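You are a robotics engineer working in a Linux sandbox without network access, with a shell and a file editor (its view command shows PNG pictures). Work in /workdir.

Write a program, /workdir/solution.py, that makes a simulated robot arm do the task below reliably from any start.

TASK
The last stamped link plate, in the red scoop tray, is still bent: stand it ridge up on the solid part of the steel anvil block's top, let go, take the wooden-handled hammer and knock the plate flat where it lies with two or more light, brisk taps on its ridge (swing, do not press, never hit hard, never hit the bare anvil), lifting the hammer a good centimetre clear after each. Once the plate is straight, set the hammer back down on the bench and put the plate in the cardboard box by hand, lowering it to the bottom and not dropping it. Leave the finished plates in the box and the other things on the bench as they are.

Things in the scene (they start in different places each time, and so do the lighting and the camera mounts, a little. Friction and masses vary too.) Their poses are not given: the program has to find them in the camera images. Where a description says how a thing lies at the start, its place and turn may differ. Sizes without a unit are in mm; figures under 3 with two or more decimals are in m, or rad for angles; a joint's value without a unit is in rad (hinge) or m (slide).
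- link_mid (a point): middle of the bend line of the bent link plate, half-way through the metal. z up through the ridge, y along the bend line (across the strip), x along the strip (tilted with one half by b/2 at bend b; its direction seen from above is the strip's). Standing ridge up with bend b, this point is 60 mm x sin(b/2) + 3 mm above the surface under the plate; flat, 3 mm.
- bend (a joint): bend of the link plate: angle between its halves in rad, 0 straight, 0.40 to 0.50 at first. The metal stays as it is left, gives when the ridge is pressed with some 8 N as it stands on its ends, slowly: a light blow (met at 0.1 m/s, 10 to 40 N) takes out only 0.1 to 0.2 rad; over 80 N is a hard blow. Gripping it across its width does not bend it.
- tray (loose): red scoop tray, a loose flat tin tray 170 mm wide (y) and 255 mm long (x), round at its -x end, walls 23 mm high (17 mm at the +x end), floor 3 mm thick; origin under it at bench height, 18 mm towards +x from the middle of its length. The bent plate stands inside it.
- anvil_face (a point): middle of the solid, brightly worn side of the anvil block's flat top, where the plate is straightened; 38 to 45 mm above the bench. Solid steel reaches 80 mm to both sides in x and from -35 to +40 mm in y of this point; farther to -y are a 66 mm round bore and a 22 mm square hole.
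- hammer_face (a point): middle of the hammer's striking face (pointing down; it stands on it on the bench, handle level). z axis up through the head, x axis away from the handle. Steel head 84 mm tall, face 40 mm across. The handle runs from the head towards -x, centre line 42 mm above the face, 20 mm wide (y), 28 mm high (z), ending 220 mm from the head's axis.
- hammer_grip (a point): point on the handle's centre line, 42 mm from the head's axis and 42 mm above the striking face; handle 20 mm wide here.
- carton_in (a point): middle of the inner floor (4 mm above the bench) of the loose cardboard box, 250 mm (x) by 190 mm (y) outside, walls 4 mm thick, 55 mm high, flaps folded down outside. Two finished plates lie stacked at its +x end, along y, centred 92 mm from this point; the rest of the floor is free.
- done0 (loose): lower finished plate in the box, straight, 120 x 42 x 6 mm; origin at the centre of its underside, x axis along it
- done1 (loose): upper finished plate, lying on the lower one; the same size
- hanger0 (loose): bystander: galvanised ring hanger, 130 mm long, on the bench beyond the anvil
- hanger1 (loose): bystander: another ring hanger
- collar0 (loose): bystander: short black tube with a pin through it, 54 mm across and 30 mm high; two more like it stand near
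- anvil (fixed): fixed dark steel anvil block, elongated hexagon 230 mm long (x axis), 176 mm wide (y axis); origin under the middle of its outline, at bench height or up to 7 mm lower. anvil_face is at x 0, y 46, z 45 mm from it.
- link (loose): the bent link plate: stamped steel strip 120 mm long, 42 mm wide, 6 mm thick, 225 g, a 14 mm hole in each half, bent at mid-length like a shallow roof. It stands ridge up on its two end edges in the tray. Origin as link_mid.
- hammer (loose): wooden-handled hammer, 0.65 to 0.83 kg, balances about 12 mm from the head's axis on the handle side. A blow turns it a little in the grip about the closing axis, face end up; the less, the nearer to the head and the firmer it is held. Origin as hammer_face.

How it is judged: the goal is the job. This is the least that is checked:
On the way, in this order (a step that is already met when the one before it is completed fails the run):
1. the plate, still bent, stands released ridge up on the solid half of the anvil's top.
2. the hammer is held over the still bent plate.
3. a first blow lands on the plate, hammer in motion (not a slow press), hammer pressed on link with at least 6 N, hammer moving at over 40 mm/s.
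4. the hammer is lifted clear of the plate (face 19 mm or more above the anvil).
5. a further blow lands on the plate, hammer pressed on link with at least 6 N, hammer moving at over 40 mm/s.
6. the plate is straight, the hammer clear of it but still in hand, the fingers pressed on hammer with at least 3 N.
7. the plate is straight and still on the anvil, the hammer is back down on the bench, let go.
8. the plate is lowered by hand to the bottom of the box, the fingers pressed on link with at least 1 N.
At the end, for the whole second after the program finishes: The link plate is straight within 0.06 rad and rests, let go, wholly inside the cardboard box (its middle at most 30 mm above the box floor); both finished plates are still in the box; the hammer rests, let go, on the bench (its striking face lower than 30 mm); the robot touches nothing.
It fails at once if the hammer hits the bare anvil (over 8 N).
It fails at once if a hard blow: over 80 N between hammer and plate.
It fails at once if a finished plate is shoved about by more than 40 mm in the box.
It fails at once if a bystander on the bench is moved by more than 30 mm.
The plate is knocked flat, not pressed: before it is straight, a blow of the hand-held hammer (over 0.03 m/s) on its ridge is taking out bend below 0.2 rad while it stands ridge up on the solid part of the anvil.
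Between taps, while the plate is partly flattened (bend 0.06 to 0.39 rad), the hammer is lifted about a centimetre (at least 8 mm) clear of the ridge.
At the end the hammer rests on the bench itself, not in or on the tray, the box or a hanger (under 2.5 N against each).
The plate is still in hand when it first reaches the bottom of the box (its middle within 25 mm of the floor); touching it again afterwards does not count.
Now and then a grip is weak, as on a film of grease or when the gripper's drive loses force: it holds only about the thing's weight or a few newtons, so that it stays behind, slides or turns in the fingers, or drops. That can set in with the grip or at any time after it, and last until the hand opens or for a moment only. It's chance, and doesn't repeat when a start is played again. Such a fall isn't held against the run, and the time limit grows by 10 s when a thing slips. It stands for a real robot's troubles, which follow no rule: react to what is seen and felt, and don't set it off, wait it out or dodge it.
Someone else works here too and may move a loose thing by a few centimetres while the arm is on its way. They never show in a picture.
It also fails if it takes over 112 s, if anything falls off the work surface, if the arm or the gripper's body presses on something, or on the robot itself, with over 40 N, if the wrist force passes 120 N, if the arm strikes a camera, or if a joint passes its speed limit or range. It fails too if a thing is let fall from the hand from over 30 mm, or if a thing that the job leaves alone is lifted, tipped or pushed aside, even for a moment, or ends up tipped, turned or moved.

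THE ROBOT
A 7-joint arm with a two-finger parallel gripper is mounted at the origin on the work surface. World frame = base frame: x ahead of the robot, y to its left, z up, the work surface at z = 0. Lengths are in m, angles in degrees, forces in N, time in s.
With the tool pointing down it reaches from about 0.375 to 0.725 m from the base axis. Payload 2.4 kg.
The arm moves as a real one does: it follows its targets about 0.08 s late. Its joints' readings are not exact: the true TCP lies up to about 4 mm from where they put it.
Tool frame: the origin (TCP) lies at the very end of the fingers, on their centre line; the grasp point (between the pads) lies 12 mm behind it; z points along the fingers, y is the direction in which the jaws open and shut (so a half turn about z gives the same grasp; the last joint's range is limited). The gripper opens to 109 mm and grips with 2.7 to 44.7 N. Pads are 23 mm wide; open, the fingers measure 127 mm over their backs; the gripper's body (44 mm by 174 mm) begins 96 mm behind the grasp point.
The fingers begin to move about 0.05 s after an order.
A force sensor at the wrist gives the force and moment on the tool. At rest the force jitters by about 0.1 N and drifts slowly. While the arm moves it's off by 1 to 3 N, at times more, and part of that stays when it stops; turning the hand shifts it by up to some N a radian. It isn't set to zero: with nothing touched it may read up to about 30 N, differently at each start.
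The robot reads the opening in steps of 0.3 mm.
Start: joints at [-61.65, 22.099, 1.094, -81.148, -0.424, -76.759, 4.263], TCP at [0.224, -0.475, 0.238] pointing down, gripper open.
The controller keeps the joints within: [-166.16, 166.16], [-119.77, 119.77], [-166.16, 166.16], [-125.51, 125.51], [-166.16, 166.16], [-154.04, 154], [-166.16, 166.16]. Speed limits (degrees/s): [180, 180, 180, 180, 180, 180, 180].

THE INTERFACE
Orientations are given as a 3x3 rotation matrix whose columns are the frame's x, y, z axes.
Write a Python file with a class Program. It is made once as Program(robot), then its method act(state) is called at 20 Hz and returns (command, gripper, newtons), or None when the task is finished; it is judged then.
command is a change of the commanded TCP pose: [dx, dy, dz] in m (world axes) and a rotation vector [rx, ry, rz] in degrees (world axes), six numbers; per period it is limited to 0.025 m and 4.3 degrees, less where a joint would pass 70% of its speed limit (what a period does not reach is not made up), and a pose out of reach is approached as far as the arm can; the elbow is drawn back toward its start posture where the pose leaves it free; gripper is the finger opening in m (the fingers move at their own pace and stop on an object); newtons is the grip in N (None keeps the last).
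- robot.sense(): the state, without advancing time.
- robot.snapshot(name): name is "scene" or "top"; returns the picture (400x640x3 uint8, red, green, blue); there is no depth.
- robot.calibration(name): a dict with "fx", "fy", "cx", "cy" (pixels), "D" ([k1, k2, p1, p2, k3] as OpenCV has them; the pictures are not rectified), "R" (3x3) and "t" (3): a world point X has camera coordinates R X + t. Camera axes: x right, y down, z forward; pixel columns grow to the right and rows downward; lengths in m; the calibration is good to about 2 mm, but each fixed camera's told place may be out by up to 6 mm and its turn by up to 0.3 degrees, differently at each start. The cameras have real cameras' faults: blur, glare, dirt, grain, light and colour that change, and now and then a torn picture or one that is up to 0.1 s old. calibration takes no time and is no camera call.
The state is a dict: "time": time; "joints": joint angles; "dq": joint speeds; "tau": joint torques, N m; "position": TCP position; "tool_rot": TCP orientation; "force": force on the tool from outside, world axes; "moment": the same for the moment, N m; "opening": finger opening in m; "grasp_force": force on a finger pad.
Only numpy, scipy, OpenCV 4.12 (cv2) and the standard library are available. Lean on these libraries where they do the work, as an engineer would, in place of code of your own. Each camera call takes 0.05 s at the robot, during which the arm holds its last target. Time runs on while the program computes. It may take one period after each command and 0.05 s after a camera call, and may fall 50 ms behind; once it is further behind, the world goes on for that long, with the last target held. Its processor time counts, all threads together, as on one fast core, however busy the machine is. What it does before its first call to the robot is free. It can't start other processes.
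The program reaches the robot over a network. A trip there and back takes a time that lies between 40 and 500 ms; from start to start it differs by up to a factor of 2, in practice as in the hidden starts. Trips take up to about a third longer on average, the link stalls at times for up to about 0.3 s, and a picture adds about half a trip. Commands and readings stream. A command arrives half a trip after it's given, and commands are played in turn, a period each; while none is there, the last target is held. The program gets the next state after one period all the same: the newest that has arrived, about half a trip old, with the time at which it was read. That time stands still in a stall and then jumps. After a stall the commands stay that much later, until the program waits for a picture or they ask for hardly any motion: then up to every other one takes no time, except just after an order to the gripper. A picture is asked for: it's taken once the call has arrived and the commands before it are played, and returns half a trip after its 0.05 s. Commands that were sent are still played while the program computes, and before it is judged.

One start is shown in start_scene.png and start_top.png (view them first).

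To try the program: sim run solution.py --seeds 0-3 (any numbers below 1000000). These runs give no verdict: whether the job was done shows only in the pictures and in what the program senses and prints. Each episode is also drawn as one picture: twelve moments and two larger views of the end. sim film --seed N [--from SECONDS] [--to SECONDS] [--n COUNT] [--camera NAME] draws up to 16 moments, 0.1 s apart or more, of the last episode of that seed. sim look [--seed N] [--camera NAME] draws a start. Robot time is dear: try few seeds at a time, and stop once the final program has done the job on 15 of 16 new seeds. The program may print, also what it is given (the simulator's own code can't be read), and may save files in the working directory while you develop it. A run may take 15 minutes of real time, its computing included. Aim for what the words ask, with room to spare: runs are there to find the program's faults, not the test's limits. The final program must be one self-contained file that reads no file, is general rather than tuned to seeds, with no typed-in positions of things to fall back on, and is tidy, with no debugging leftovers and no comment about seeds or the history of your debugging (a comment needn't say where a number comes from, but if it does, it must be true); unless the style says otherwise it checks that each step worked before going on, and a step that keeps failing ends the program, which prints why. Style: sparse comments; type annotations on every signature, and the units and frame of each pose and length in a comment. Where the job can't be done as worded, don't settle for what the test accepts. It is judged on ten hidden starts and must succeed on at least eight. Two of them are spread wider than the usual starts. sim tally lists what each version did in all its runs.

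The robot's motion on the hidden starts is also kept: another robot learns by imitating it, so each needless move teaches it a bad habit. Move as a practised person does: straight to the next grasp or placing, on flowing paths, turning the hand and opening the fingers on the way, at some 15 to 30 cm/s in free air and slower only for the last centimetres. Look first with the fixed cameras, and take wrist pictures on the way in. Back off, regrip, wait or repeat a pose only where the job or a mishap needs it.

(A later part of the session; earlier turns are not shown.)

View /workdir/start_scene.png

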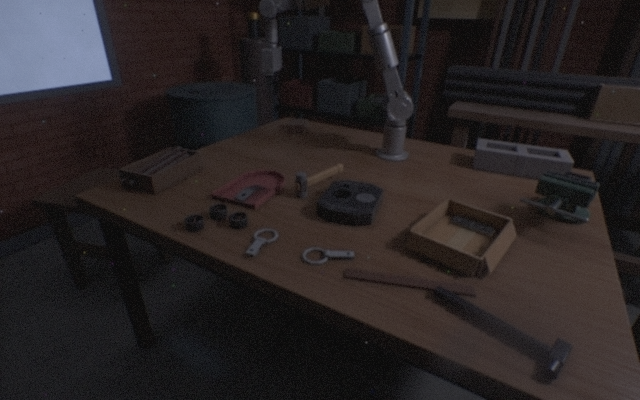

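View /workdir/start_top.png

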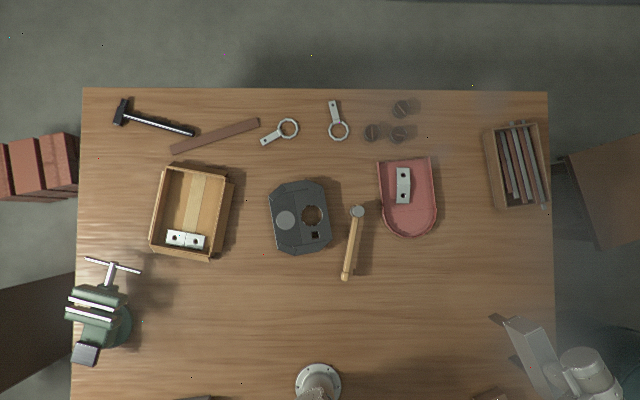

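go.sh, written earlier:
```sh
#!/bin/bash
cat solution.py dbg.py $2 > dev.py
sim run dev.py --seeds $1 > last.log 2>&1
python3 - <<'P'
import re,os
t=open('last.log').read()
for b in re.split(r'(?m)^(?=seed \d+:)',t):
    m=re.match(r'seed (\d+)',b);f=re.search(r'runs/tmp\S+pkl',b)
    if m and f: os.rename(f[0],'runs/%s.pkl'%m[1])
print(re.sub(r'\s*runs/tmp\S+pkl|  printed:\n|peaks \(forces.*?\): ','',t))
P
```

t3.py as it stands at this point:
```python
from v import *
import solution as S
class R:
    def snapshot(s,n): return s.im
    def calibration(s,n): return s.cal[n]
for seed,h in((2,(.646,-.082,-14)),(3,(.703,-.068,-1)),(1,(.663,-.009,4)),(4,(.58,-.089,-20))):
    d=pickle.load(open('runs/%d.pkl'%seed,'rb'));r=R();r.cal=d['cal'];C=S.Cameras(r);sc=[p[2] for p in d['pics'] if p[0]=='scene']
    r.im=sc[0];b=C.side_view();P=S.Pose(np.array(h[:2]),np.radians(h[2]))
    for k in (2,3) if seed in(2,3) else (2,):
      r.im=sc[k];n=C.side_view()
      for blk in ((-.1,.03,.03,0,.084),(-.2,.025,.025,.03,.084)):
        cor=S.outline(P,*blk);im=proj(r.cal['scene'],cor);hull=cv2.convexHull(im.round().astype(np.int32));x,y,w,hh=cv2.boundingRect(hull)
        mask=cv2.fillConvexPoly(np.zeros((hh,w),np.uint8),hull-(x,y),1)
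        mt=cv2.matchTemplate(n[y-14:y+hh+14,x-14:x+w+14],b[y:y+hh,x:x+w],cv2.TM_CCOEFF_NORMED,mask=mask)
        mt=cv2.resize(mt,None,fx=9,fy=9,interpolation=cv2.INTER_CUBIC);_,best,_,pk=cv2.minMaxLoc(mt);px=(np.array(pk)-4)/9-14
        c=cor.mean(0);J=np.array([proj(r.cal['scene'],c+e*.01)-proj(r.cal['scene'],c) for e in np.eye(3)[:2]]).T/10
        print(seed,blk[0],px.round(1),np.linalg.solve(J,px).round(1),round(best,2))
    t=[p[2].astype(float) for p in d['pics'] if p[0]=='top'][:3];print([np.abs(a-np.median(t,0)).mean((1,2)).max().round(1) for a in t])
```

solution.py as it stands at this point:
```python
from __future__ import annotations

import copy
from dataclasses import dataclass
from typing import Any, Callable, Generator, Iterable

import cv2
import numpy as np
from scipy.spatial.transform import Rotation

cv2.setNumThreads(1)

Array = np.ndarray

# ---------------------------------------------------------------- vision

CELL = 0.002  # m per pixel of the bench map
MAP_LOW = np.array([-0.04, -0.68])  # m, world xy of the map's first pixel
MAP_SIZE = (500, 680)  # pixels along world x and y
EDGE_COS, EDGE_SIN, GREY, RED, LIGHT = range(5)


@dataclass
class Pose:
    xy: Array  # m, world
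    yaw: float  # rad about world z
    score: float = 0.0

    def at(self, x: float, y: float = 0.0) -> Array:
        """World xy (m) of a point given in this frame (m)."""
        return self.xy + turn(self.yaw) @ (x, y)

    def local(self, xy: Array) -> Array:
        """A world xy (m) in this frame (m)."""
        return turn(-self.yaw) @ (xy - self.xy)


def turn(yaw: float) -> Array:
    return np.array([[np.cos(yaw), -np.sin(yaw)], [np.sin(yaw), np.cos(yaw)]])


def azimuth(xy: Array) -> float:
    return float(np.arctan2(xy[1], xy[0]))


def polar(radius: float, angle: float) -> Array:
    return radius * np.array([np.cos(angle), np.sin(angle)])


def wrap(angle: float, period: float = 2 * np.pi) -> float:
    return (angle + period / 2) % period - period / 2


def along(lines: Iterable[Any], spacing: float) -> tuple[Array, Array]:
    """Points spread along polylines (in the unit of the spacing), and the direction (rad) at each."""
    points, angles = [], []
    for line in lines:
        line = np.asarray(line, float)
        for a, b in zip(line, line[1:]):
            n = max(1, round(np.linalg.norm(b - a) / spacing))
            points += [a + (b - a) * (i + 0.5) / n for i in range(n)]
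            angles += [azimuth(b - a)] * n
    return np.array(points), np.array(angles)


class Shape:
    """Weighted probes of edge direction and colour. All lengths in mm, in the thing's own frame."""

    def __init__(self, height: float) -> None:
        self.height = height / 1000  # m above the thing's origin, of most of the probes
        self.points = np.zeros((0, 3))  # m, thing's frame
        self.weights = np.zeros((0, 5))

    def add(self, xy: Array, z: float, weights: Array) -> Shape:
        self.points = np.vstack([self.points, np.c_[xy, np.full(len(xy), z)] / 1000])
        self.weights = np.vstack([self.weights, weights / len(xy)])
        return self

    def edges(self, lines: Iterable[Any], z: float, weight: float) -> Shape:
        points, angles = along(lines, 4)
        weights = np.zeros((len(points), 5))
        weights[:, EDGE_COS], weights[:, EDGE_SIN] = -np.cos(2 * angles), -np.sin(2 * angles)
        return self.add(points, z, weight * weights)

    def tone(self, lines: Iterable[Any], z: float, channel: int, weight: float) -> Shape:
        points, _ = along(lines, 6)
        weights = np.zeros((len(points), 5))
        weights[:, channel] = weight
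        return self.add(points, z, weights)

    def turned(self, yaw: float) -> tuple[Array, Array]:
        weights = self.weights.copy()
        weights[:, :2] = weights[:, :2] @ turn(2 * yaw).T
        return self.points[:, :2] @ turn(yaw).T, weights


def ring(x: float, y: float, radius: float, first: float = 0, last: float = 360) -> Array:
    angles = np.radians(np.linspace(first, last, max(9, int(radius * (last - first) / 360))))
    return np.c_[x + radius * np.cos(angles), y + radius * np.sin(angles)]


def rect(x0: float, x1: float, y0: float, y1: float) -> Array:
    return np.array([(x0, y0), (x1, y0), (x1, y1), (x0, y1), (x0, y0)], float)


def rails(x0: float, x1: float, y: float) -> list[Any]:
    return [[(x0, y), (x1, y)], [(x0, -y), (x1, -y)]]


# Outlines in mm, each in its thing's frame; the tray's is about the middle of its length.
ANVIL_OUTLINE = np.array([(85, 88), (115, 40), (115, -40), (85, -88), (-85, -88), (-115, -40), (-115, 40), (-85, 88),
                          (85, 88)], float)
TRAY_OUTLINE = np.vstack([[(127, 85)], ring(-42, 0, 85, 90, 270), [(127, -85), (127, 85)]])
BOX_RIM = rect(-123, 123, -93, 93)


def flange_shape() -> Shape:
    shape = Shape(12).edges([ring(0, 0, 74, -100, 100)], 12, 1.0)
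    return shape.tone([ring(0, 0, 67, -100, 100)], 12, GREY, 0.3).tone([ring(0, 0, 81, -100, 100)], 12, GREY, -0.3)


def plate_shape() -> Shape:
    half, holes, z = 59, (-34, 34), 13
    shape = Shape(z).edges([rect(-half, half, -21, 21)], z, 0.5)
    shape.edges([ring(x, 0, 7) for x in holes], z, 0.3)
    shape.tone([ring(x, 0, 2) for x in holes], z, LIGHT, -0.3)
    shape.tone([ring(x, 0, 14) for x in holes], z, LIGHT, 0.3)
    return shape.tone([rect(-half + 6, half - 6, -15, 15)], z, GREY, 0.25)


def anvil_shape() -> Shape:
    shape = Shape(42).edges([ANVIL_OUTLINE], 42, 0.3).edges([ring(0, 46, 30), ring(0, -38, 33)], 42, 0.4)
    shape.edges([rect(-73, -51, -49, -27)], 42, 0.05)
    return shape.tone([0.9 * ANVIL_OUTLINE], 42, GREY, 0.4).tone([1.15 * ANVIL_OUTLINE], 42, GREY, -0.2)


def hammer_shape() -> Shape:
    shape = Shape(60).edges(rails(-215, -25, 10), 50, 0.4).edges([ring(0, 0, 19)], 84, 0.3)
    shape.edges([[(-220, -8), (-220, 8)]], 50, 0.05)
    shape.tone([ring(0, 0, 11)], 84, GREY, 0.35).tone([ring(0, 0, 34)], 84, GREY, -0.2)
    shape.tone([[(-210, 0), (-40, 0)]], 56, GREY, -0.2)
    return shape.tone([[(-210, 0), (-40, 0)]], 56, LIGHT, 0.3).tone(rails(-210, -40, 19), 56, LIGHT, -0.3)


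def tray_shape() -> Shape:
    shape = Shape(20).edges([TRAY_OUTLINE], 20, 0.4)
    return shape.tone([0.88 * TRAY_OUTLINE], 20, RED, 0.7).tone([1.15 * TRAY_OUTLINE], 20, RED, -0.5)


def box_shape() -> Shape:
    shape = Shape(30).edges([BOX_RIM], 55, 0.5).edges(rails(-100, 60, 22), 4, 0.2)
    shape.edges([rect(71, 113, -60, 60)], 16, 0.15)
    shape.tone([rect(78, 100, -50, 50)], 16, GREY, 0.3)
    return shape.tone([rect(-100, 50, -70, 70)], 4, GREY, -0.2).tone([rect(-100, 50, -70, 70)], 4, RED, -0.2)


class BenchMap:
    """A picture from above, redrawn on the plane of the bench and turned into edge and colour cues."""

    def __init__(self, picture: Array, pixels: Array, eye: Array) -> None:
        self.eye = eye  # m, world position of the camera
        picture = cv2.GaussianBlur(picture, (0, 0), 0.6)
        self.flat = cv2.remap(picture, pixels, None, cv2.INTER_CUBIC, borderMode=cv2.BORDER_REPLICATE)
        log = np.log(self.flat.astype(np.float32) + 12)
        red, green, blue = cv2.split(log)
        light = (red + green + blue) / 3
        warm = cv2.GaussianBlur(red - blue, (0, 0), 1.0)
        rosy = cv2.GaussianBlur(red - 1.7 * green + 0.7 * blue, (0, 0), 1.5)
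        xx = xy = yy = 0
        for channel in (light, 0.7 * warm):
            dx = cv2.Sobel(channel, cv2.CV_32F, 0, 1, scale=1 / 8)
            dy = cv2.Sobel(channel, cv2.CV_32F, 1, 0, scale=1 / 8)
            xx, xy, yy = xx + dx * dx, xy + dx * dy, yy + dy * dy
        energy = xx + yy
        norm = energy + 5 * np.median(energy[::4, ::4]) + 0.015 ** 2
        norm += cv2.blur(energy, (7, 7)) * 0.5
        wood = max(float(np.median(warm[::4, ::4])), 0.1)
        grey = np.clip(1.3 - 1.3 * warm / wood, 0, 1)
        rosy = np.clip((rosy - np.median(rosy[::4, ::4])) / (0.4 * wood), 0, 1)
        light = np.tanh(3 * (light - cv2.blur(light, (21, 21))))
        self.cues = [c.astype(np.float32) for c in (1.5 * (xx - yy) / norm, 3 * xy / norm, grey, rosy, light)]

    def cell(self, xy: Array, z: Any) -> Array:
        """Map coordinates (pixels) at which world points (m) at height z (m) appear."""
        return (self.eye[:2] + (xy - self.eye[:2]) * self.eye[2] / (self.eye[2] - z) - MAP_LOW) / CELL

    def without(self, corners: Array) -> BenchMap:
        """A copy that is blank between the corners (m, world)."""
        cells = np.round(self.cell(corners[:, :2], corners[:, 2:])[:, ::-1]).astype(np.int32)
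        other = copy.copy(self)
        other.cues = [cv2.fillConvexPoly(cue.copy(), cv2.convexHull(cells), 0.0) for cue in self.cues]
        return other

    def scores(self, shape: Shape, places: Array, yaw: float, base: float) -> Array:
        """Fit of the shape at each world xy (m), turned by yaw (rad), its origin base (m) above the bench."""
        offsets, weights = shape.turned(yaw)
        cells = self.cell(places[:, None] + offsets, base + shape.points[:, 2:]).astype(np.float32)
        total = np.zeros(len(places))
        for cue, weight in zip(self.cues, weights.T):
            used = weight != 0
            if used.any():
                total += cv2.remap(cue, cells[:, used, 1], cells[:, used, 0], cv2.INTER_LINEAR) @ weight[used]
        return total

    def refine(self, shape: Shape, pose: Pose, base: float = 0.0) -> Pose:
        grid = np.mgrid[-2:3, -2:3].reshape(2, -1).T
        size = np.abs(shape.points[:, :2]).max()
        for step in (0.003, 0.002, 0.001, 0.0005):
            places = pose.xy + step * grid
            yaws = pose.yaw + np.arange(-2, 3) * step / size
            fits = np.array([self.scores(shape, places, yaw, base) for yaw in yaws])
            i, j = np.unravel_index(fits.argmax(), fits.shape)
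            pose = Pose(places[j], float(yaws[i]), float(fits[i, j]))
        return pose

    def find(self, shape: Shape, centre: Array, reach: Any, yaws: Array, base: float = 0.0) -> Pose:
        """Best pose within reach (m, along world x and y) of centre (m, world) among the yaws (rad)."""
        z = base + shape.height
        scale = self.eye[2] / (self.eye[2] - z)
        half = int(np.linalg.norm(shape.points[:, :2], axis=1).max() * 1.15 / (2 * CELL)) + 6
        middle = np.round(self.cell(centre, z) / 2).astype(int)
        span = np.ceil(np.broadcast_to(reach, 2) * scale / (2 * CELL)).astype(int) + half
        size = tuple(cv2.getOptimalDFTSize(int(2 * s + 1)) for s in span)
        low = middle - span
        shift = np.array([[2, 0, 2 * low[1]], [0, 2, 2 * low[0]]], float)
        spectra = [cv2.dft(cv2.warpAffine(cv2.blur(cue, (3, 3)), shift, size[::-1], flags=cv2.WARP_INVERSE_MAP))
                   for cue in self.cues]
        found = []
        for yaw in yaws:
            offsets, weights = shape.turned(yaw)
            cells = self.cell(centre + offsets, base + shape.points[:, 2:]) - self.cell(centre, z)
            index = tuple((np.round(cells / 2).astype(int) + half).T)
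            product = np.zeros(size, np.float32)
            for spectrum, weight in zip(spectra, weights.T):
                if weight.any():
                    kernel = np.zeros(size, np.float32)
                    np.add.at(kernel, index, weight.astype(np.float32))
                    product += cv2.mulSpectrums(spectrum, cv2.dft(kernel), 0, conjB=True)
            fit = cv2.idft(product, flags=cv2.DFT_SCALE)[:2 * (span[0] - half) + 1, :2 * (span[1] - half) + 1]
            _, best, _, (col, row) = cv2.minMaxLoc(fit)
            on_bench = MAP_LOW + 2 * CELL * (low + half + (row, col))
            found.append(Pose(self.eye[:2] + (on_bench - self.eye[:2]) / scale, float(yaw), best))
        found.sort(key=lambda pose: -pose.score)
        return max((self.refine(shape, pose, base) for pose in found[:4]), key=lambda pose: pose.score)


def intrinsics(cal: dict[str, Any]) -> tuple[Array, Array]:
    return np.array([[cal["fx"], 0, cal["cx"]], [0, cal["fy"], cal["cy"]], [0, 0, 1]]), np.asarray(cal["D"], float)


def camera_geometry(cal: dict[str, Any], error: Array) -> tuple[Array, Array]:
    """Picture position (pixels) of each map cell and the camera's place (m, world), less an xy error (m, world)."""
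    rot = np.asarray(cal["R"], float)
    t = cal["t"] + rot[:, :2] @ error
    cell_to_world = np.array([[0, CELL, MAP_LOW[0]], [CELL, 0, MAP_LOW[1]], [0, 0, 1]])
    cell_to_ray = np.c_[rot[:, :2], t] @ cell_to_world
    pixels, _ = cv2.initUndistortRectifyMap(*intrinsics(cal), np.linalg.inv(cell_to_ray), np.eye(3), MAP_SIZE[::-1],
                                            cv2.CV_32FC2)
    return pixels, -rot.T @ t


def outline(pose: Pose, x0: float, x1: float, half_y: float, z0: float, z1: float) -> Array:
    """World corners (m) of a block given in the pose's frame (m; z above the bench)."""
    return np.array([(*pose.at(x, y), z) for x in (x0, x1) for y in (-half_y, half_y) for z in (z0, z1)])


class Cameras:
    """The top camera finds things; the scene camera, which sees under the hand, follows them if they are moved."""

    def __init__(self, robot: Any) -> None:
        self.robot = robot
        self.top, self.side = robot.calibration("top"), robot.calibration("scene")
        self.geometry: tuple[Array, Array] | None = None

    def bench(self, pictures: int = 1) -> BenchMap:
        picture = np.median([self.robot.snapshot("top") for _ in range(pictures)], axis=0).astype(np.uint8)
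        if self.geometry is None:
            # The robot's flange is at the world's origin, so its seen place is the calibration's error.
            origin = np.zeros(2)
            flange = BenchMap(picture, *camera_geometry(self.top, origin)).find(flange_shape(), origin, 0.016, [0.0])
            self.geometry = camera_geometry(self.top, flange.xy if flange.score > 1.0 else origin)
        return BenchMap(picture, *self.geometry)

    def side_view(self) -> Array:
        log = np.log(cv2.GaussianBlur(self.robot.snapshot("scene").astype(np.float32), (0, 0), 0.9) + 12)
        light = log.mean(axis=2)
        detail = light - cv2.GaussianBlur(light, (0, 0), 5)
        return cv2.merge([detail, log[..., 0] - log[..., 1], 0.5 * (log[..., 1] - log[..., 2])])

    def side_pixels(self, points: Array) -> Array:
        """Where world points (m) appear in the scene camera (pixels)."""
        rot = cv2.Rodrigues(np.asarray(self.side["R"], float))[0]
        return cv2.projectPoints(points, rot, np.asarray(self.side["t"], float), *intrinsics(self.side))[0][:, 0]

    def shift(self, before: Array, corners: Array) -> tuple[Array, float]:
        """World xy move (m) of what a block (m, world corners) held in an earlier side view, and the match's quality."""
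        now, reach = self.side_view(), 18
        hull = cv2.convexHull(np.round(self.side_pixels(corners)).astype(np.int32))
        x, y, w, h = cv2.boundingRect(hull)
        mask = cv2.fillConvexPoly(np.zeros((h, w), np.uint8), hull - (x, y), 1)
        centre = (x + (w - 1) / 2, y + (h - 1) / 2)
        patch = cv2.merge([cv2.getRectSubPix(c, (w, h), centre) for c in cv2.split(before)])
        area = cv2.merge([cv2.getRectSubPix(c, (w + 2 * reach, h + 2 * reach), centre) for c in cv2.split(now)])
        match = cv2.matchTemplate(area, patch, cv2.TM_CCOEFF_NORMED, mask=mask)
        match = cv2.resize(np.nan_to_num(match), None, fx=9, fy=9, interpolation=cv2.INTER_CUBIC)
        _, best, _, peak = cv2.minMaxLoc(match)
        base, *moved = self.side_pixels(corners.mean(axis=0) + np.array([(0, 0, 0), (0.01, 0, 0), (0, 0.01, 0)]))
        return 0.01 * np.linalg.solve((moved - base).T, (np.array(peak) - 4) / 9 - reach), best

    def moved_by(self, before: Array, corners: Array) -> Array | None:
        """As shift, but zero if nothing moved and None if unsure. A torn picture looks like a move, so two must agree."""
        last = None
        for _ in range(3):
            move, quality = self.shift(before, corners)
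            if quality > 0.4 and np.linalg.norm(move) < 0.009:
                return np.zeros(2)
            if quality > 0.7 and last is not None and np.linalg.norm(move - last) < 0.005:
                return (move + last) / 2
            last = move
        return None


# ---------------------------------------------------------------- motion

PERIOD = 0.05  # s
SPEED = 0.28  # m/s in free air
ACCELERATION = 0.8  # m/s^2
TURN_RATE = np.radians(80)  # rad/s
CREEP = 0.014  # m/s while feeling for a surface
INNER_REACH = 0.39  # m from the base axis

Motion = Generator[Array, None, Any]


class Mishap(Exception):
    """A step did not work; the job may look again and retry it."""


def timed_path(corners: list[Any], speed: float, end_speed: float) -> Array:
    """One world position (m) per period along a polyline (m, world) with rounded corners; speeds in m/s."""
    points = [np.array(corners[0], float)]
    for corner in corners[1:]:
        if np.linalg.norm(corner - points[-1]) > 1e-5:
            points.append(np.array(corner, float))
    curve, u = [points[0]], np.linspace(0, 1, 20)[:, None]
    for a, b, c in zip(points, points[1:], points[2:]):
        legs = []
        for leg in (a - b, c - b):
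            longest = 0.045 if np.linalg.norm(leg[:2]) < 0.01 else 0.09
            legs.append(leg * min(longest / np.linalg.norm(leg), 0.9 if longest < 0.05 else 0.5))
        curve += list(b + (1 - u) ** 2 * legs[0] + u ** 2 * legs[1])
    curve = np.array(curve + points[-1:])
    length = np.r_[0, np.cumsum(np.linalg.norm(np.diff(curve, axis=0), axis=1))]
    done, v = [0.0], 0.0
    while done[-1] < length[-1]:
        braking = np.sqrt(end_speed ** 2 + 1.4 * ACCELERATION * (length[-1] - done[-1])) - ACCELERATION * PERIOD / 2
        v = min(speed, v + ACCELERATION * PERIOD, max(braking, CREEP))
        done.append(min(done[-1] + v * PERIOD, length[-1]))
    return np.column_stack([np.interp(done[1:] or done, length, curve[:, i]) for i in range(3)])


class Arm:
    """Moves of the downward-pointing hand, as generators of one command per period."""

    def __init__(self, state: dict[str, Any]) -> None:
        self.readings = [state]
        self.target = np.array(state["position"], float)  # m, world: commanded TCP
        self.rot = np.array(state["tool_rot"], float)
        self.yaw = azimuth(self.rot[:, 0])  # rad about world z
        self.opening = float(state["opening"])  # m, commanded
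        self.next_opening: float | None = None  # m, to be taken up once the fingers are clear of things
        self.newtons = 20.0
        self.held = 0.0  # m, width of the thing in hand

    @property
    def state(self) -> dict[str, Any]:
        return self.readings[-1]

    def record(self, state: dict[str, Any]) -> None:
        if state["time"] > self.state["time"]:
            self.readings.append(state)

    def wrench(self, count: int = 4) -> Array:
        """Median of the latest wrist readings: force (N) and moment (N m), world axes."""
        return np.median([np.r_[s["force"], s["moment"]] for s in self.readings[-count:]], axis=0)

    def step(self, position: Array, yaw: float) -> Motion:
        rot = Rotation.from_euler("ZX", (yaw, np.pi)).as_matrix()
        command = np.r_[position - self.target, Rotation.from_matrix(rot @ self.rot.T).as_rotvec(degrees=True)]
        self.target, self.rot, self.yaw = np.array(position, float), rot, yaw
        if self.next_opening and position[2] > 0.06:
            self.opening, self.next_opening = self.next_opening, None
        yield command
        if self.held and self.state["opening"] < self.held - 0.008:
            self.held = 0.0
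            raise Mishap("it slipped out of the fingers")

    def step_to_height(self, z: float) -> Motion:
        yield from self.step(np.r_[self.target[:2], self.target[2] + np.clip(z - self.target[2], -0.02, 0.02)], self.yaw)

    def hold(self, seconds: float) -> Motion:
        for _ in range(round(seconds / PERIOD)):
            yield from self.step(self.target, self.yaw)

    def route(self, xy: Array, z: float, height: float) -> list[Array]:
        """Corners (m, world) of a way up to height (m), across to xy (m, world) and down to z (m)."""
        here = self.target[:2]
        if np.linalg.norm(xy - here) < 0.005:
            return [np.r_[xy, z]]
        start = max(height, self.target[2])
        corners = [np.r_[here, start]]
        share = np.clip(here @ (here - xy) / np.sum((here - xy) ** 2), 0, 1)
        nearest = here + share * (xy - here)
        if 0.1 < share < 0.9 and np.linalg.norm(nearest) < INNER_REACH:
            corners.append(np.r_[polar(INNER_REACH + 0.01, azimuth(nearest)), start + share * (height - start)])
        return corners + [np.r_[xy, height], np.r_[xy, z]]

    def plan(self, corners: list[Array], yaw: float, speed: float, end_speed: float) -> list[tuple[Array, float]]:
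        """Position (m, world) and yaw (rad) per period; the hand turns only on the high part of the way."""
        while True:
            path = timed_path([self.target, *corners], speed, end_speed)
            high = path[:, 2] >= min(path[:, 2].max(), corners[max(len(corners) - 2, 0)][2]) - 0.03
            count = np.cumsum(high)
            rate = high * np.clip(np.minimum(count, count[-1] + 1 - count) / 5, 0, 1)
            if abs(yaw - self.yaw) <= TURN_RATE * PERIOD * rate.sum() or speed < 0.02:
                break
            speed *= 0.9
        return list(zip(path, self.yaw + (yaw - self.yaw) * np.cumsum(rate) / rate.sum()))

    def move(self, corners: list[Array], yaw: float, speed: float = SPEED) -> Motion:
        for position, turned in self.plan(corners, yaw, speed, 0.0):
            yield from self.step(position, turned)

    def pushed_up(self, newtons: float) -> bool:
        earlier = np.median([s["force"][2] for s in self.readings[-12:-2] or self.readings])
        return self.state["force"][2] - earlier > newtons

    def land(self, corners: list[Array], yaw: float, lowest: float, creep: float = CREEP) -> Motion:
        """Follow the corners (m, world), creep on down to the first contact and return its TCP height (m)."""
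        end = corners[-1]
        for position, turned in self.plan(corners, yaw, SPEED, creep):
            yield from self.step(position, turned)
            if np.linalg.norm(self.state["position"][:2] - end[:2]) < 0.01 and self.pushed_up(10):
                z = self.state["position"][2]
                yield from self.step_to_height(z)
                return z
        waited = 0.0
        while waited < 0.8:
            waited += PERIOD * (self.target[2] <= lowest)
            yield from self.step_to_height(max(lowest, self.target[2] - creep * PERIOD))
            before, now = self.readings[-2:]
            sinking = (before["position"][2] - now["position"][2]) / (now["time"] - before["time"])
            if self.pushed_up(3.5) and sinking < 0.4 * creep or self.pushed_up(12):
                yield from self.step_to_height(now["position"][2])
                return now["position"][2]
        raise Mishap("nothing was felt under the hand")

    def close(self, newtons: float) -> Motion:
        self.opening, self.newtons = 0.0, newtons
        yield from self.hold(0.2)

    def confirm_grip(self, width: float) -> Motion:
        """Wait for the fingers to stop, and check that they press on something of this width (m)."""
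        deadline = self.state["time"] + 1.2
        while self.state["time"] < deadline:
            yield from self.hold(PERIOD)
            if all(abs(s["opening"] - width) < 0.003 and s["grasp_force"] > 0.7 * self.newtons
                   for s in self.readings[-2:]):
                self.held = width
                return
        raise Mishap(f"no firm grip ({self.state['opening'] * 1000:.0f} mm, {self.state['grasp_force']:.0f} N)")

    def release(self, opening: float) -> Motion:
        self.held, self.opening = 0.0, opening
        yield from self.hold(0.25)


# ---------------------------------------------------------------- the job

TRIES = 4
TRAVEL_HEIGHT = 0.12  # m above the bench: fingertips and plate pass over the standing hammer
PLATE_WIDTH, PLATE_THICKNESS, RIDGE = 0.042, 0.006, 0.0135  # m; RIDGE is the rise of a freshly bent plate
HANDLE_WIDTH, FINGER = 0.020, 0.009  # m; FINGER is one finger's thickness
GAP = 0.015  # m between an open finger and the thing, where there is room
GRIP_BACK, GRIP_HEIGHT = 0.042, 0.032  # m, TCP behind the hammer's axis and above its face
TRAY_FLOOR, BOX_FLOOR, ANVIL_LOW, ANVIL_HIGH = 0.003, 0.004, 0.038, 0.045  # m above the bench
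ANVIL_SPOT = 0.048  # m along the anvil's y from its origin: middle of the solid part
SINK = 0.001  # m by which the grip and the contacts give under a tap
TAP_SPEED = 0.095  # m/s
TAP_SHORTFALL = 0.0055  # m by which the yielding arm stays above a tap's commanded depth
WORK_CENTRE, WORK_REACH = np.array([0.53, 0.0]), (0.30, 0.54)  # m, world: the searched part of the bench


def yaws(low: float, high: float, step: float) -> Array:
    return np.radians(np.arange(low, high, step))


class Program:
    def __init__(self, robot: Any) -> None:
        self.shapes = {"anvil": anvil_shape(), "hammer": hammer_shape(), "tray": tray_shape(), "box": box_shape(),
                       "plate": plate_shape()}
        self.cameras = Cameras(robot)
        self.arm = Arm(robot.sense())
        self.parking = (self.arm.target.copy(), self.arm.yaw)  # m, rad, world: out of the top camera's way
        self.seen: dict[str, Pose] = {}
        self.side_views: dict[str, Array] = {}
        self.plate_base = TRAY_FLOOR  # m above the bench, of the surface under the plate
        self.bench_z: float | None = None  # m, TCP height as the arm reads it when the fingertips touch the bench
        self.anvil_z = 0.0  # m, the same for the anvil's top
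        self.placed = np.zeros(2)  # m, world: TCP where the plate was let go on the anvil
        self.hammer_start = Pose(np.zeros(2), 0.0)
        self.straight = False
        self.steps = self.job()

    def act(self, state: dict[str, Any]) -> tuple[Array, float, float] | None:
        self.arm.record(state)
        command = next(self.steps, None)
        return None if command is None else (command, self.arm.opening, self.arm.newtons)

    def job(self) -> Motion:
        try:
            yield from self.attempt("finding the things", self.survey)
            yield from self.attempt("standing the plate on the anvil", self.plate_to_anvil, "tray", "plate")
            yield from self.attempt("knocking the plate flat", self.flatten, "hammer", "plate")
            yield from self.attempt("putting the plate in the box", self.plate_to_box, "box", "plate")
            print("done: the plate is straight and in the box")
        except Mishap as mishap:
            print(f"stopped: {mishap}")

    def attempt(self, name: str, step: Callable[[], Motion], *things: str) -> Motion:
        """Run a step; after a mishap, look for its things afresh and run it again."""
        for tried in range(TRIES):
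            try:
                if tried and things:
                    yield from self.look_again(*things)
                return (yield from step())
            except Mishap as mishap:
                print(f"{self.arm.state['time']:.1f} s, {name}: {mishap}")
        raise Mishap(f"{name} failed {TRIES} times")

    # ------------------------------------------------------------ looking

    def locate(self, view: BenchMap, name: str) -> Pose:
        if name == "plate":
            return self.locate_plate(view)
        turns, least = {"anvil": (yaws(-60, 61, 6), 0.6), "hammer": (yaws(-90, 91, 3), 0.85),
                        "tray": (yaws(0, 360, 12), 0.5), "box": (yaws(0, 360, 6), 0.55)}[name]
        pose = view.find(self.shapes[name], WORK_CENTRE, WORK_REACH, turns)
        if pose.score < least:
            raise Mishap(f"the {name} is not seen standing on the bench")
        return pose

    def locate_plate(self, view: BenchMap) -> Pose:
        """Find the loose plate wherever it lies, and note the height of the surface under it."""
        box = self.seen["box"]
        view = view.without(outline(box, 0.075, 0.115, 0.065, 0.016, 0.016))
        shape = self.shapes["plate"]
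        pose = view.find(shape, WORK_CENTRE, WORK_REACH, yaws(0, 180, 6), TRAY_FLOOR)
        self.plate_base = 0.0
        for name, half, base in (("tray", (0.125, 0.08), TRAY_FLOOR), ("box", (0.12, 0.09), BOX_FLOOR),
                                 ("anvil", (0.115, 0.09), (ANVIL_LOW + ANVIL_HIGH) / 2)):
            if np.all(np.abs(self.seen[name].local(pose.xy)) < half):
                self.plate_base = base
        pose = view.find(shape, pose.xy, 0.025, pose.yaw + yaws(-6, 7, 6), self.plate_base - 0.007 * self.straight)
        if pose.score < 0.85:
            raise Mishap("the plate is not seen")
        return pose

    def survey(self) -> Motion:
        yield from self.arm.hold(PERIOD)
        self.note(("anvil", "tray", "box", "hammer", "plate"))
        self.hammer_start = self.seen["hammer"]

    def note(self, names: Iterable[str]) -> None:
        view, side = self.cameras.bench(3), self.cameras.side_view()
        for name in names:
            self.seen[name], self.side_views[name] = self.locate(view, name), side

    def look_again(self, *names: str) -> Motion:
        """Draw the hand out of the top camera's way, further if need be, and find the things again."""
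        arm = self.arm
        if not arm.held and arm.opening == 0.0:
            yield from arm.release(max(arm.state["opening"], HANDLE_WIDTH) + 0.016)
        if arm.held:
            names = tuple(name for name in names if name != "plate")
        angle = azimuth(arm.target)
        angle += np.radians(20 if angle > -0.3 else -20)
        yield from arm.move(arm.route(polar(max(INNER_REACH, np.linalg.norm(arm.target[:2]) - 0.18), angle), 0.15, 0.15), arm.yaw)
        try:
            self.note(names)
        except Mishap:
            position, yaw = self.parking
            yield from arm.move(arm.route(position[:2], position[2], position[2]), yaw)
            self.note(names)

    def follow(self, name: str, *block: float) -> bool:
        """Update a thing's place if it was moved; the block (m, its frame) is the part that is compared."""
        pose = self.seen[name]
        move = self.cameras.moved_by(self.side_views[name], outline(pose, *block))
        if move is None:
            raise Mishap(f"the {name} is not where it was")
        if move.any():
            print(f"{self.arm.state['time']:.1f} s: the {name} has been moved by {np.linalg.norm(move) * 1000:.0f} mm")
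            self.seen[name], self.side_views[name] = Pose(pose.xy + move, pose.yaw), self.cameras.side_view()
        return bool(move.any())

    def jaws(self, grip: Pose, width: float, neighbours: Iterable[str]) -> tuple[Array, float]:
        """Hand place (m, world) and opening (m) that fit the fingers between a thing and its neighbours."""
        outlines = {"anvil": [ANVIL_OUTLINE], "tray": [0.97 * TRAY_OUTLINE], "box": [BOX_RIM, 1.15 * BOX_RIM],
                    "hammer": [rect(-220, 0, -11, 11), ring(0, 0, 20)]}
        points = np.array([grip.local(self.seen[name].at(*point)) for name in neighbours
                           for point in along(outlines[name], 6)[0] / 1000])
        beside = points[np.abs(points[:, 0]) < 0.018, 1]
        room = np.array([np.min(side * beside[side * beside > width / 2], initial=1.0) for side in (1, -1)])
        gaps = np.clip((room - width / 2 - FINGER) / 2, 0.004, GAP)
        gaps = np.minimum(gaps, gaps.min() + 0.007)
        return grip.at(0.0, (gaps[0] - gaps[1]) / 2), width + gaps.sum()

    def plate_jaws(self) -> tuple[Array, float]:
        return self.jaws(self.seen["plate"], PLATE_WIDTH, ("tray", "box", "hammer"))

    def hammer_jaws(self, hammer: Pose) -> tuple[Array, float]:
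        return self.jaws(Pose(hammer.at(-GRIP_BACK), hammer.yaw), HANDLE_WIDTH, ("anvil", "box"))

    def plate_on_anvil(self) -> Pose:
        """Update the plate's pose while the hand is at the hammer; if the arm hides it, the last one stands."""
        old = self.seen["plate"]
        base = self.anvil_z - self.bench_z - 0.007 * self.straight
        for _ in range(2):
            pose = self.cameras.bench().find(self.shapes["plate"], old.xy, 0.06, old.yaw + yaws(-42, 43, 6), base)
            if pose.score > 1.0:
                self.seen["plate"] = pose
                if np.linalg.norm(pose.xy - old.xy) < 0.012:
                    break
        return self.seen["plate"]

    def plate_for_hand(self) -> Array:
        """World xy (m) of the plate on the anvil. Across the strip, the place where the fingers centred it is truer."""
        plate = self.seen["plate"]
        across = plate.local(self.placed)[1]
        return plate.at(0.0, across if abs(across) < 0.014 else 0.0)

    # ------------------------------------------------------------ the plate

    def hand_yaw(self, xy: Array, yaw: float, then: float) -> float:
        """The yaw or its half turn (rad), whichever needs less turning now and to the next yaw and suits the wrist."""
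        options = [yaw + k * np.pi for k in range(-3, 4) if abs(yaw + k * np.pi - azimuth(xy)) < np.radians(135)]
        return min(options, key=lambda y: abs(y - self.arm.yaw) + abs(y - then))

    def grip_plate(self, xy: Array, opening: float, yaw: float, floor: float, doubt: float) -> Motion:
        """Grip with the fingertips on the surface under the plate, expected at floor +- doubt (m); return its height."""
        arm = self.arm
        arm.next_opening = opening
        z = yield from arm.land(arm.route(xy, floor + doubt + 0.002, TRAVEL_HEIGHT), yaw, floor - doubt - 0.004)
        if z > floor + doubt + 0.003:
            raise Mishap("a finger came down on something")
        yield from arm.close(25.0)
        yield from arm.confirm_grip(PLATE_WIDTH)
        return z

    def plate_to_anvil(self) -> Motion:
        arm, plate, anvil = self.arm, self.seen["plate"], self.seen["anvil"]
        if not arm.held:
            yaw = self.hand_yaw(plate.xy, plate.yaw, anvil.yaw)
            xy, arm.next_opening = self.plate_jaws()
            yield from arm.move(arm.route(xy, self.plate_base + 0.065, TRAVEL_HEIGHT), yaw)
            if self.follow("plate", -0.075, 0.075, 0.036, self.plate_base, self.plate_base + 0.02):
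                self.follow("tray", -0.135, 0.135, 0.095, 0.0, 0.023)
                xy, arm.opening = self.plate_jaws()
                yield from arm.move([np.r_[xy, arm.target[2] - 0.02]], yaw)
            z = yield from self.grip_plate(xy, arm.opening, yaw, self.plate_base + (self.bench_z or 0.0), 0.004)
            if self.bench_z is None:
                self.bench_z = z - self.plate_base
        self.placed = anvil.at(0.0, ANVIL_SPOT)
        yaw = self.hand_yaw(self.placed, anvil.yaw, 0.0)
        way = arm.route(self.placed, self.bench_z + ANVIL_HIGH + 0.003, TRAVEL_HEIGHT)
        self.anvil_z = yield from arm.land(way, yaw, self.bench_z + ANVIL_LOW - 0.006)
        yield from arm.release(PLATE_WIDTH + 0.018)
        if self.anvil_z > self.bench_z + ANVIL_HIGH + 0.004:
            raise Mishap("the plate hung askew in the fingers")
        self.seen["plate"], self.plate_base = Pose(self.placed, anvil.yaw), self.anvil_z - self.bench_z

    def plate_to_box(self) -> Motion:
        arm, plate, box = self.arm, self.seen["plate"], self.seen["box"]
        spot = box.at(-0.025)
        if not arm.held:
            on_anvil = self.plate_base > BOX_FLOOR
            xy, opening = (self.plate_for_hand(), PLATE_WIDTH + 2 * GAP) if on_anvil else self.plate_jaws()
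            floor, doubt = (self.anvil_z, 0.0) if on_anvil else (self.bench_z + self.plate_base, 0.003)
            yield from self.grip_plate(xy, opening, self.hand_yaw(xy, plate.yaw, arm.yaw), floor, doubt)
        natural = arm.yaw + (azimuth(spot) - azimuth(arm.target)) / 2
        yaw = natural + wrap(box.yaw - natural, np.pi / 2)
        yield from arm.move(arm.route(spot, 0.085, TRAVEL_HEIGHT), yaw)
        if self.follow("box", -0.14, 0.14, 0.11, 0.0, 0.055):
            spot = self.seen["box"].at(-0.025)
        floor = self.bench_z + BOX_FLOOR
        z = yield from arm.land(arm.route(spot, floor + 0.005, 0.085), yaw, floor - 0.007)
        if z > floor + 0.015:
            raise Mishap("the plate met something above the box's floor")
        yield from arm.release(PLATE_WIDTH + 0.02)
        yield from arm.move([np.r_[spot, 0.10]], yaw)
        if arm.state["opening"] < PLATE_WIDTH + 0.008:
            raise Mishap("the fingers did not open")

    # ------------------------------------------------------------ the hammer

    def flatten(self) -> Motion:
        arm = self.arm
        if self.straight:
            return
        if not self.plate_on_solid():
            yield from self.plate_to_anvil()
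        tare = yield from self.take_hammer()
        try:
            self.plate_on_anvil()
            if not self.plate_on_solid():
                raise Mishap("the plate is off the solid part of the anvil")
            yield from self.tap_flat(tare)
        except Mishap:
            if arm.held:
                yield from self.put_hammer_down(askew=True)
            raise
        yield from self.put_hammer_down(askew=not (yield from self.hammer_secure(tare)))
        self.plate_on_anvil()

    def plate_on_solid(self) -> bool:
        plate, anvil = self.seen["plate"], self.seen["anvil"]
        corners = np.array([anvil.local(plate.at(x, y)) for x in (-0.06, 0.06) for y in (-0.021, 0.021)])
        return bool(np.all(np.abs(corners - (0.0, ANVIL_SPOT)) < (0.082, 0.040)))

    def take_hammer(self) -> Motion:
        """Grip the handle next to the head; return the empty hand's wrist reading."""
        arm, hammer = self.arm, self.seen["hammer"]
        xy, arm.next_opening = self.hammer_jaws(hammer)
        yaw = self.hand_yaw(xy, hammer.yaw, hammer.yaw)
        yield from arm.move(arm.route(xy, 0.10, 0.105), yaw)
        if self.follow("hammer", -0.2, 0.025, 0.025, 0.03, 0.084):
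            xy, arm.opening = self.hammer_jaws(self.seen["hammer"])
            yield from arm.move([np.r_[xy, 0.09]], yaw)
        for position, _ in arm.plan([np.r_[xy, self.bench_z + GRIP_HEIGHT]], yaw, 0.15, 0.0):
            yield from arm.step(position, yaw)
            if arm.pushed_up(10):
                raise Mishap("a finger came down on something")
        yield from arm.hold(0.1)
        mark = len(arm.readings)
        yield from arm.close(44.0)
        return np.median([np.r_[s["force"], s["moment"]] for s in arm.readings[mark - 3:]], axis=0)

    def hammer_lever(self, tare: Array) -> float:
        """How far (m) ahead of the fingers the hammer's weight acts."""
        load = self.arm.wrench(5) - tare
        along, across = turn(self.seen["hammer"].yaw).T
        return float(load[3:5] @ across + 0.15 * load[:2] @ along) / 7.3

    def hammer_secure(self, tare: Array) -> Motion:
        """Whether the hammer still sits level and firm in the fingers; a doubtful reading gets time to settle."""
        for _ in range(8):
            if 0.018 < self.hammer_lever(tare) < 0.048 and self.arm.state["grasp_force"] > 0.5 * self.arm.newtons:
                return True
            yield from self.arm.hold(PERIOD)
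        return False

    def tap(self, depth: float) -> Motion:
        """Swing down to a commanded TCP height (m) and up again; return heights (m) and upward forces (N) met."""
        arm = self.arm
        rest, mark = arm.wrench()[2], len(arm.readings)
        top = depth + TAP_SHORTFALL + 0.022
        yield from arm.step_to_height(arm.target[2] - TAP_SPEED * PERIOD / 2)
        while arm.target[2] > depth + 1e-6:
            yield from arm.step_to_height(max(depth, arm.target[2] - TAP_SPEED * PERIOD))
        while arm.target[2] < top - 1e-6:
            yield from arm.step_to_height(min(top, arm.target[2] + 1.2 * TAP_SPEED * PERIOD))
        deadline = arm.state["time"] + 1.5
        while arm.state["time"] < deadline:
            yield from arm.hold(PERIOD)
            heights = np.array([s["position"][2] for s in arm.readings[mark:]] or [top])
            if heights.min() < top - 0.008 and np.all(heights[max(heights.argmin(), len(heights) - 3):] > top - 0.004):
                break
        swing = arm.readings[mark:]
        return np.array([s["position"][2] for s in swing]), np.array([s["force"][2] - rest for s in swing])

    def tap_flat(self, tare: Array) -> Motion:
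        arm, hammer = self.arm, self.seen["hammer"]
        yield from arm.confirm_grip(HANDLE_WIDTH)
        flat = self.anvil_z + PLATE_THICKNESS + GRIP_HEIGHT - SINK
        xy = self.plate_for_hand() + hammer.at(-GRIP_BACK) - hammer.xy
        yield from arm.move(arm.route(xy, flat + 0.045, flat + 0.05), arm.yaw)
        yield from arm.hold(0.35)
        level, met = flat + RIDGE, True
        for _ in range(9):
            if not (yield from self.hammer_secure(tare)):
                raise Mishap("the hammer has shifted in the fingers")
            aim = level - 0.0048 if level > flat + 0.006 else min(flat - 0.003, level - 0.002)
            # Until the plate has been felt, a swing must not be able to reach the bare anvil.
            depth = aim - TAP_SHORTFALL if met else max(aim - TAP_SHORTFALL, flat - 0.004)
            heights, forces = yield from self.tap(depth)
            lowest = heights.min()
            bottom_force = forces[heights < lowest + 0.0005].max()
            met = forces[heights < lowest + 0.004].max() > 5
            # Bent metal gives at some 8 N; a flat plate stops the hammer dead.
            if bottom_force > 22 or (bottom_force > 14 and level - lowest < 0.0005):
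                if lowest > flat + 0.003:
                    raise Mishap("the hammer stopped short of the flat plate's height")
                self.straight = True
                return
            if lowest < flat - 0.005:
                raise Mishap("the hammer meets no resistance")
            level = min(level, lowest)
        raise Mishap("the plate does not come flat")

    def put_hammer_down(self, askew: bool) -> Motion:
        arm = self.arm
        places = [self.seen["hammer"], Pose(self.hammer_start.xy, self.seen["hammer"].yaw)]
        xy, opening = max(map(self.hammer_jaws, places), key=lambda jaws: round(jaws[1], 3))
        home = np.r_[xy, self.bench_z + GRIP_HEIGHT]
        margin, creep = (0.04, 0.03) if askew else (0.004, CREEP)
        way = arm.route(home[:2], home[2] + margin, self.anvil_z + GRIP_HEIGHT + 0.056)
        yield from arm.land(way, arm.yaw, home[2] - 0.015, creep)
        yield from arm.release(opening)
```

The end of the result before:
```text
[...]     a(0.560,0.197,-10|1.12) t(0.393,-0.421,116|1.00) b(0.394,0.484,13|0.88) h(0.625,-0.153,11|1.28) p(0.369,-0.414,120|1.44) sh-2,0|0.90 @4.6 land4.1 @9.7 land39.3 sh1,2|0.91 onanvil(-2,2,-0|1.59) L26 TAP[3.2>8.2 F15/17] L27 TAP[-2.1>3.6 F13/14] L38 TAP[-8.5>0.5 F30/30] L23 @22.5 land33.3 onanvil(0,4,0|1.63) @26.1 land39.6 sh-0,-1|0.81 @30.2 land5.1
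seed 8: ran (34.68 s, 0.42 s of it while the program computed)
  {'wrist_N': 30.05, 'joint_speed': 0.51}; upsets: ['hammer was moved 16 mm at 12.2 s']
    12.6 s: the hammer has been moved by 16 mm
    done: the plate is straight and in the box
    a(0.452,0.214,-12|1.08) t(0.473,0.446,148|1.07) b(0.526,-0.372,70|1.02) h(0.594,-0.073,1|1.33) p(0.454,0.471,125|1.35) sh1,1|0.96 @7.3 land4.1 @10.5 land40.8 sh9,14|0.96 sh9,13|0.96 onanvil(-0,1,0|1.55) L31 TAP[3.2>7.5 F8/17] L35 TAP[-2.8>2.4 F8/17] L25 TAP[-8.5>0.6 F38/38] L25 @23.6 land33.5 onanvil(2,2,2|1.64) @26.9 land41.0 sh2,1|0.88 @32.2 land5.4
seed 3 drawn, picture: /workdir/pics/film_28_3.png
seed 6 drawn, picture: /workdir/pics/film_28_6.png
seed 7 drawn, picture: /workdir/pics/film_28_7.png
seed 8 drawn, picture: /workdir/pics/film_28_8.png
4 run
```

```bash
cd /workdir; sed -i '/^SINK/d; s/ - SINK//; s/min(flat - 0.003, level/min(flat - 0.004, level/; s/bottom_force > 22/bottom_force > 20/; s/lowest > flat + 0.003/lowest > flat + 0.002/' solution.py; sed -i 's/-SINK//' dbg.py; ./go.sh 9-15 | grep -v drawn; python3 - <<'E'
import pickle,numpy as np
for s in (3,6,7,8):
    L=pickle.load(open('runs/%d.pkl'%s,'rb'))['log']
    X=np.array([np.r_[l['force'],l['moment']] for a,l in zip(L,L[1:]) if l['held']==.02 and l['position'][2]>.095 and np.abs(l['dq']).max()<2])
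    A=np.c_[X[:,:3]-X[:,:3].mean(0)];y=X[:,4]-X[:,4].mean();c=np.linalg.lstsq(A,y,rcond=None)[0];print(len(X),c.round(3),y.std().round(3),(y-A@c).std().round(3))
E
```

```text
seed 9: ran (34.37 s, 0.55 s of it while the program computed)
  {'wrist_N': 26.97, 'joint_speed': 0.56}; upsets: ['hammer was moved 22 mm at 6.7 s']
    11.3 s, knocking the plate flat: a finger came down on something
    done: the plate is straight and in the box
    a(0.663,0.027,8|1.01) t(0.406,-0.256,243|0.79) b(0.458,0.336,60|0.82) h(0.607,-0.147,8|1.27) p(0.398,-0.282,43|1.51) sh0,-0|0.99 @5.1 land3.8 @8.8 land46.2 sh-5,-5|0.67 h(0.586,-0.158,4|1.30) p(0.654,0.075,8|1.60) sh1,0|0.93 onanvil(-4,1,-0|1.57) L23 TAP[3.2>7.6 F8/14] L31 TAP[-2.7>3.4 F8/14] L26 TAP[-9.5>-1.0 F29/29] L8 L8 L17 L8 L14 L29 @24.9 land32.9 onanvil(-1,1,-0|1.55) @27.8 land46.1 sh1,-0|0.73 @31.9 land4.9
seed 10: ran (63.12 s, 0.72 s of it while the program computed)
  {'wrist_N': 37.85, 'joint_speed': 0.4}
    23.5 s, knocking the plate flat: the hammer stopped short of the flat plate's height
    38.5 s, knocking the plate flat: the hammer stopped short of the flat plate's height
    done: the plate is straight and in the box
    a(0.618,0.071,0|1.13) t(0.425,0.360,328|1.10) b(0.573,-0.407,101|0.99) h(0.510,-0.197,-4|1.37) p(0.408,0.358,144|1.45) sh-2,-1|0.96 @7.2 land4.0 @10.5 land45.9 sh3,1|0.90 onanvil(2,2,0|1.60) L23 TAP[3.2>10.1 F12/20] L14 L20 TAP[-0.2>6.3 F14/18] L19 TAP[-4.0>3.5 F26/26] @23.2 land37.1 h(0.514,-0.196,-6|1.32) p(0.622,0.122,0|1.61) sh1,1|0.89 onanvil(3,2,0|1.61) L21 TAP[3.2>7.0 F14/14] L23 TAP[-3.3>4.4 F17/19] L13 L24 TAP[-9.5>3.5 F40/40] @38.3 land37.4 h(0.517,-0.196,-7|1.35) p(0.622,0.122,0|1.61) sh1,1|0.90 onanvil(3,2,0|1.61) L28 TAP[3.2>4.2 F-2/2] L30 TAP[-4.0>0.3 F4/4] L28 TAP[-4.0>0.2 F18/18] L30 @52.4 land33.4 onanvil(4,3,0|1.60) @55.6 land46.0 sh1,0|0.88 @60.6 land5.4
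seed 11: ran (31.17 s, 0.41 s of it while the program computed)
  {'wrist_N': 30.48, 'joint_speed': 0.59}
    done: the plate is straight and in the box
    a(0.524,-0.003,-3|1.07) t(0.356,0.312,287|1.08) b(0.607,-0.376,61|0.94) h(0.506,-0.186,10|1.23) p(0.346,0.303,91|1.51) sh-1,-2|0.97 @6.7 land4.0 @10.3 land42.3 sh1,2|0.86 onanvil(-2,3,0|1.59) L30 TAP[3.2>7.2 F3/17] L22 TAP[-3.1>2.2 F12/16] L38 TAP[-9.5>-0.8 F41/41] L26 @21.2 land33.0 onanvil(0,3,0|1.56) @24.1 land42.4 sh2,1|0.86 @28.7 land5.5
seed 12: ran (30.82 s, 0.35 s of it while the program computed)
  {'wrist_N': 38.48, 'joint_speed': 0.57}
    done: the plate is straight and in the box
    a(0.553,0.060,-10|1.14) t(0.362,-0.281,217|0.98) b(0.497,0.411,133|0.93) h(0.667,-0.153,-13|1.20) p(0.387,-0.265,3|1.56) sh-3,-0|0.99 @5.3 land3.8 @9.1 land45.2 sh-0,0|0.92 onanvil(-2,-1,0|1.63) L35 TAP[3.2>7.5 F5/16] L25 TAP[-2.8>2.6 F7/15] L25 TAP[-9.5>-0.9 F38/38] L29 @20.8 land33.0 onanvil(0,-0,0|1.59) @23.9 land45.2 sh1,1|0.68 @28.2 land5.0
seed 13: ran (37.65 s, 0.47 s of it while the program computed)
  {'wrist_N': 29.83, 'joint_speed': 0.37}; upsets: ['hammer was moved 32 mm at 7.6 s']
    11.5 s, knocking the plate flat: the hammer is not where it was
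    done: the plate is straight and in the box
    a(0.565,0.072,5|1.03) t(0.422,-0.469,145|0.91) b(0.515,0.300,14|0.88) h(0.704,-0.076,22|1.39) p(0.399,-0.442,99|1.50) sh1,0|0.96 @5.1 land4.2 @9.8 land42.6 sh-16,-27|0.67 sh-17,-27|0.68 sh-16,-27|0.68 h(0.687,-0.103,22|1.32) p(0.560,0.124,6|1.54) sh2,3|0.73 onanvil(-1,5,0|1.61) L31 TAP[3.2>7.6 F11/17] L25 TAP[-2.7>2.8 F3/13] L26 TAP[-9.5>0.1 F39/39] L20 @28.0 land33.8 onanvil(1,5,-0|1.59) @31.1 land43.0 sh1,0|0.89 @35.0 land5.2
seed 14: ran (29.13 s, 0.34 s of it while the program computed)
  {'wrist_N': 27.66, 'joint_speed': 0.41}
    done: the plate is straight and in the box
    a(0.550,0.151,4|1.10) t(0.414,-0.307,75|0.98) b(0.510,0.393,188|0.85) h(0.514,-0.025,-6|1.34) p(0.408,-0.293,87|1.50) sh3,2|0.95 @4.8 land4.1 @9.0 land41.8 sh2,1|0.89 onanvil(1,8,0|1.60) L33 TAP[3.2>7.3 F8/16] L27 TAP[-3.0>2.5 F6/16] L26 TAP[-9.5>-0.3 F36/36] L25 @19.8 land33.2 onanvil(3,9,0|1.63) @22.7 land42.0 sh0,-1|0.84 @26.6 land5.3
seed 15: ran (35.38 s, 0.34 s of it while the program computed)
  {'wrist_N': 48.71, 'joint_speed': 0.51}
    done: the plate is straight and in the box
    a(0.651,0.003,6|1.13) t(0.424,0.288,280|1.09) b(0.449,-0.441,333|1.01) h(0.606,-0.222,-27|1.31) p(0.437,0.247,29|1.51) sh2,1|0.96 @7.2 land3.7 @10.9 land46.1 sh2,0|0.89 onanvil(-0,4,0|1.65) L24 TAP[3.2>8.9 F12/17] L17 L19 TAP[-1.4>4.6 F13/15] L11 L10 L11 L20 TAP[-9.5>-0.5 F15/19] L4 L10 L13 L19 TAP[-9.5>-0.9 F25/25] L20 @24.4 land32.9 onanvil(3,3,-0|1.64) @27.6 land45.8 sh2,2|0.81 @32.8 land5.4
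7 run

25 [-0.148  0.038 -0.012] 0.058 0.022
27 [-0.137  0.026 -0.005] 0.041 0.022
14 [-0.184 -0.001 -0.018] 0.049 0.02
14 [-0.065 -0.013 -0.035] 0.046 0.016
```

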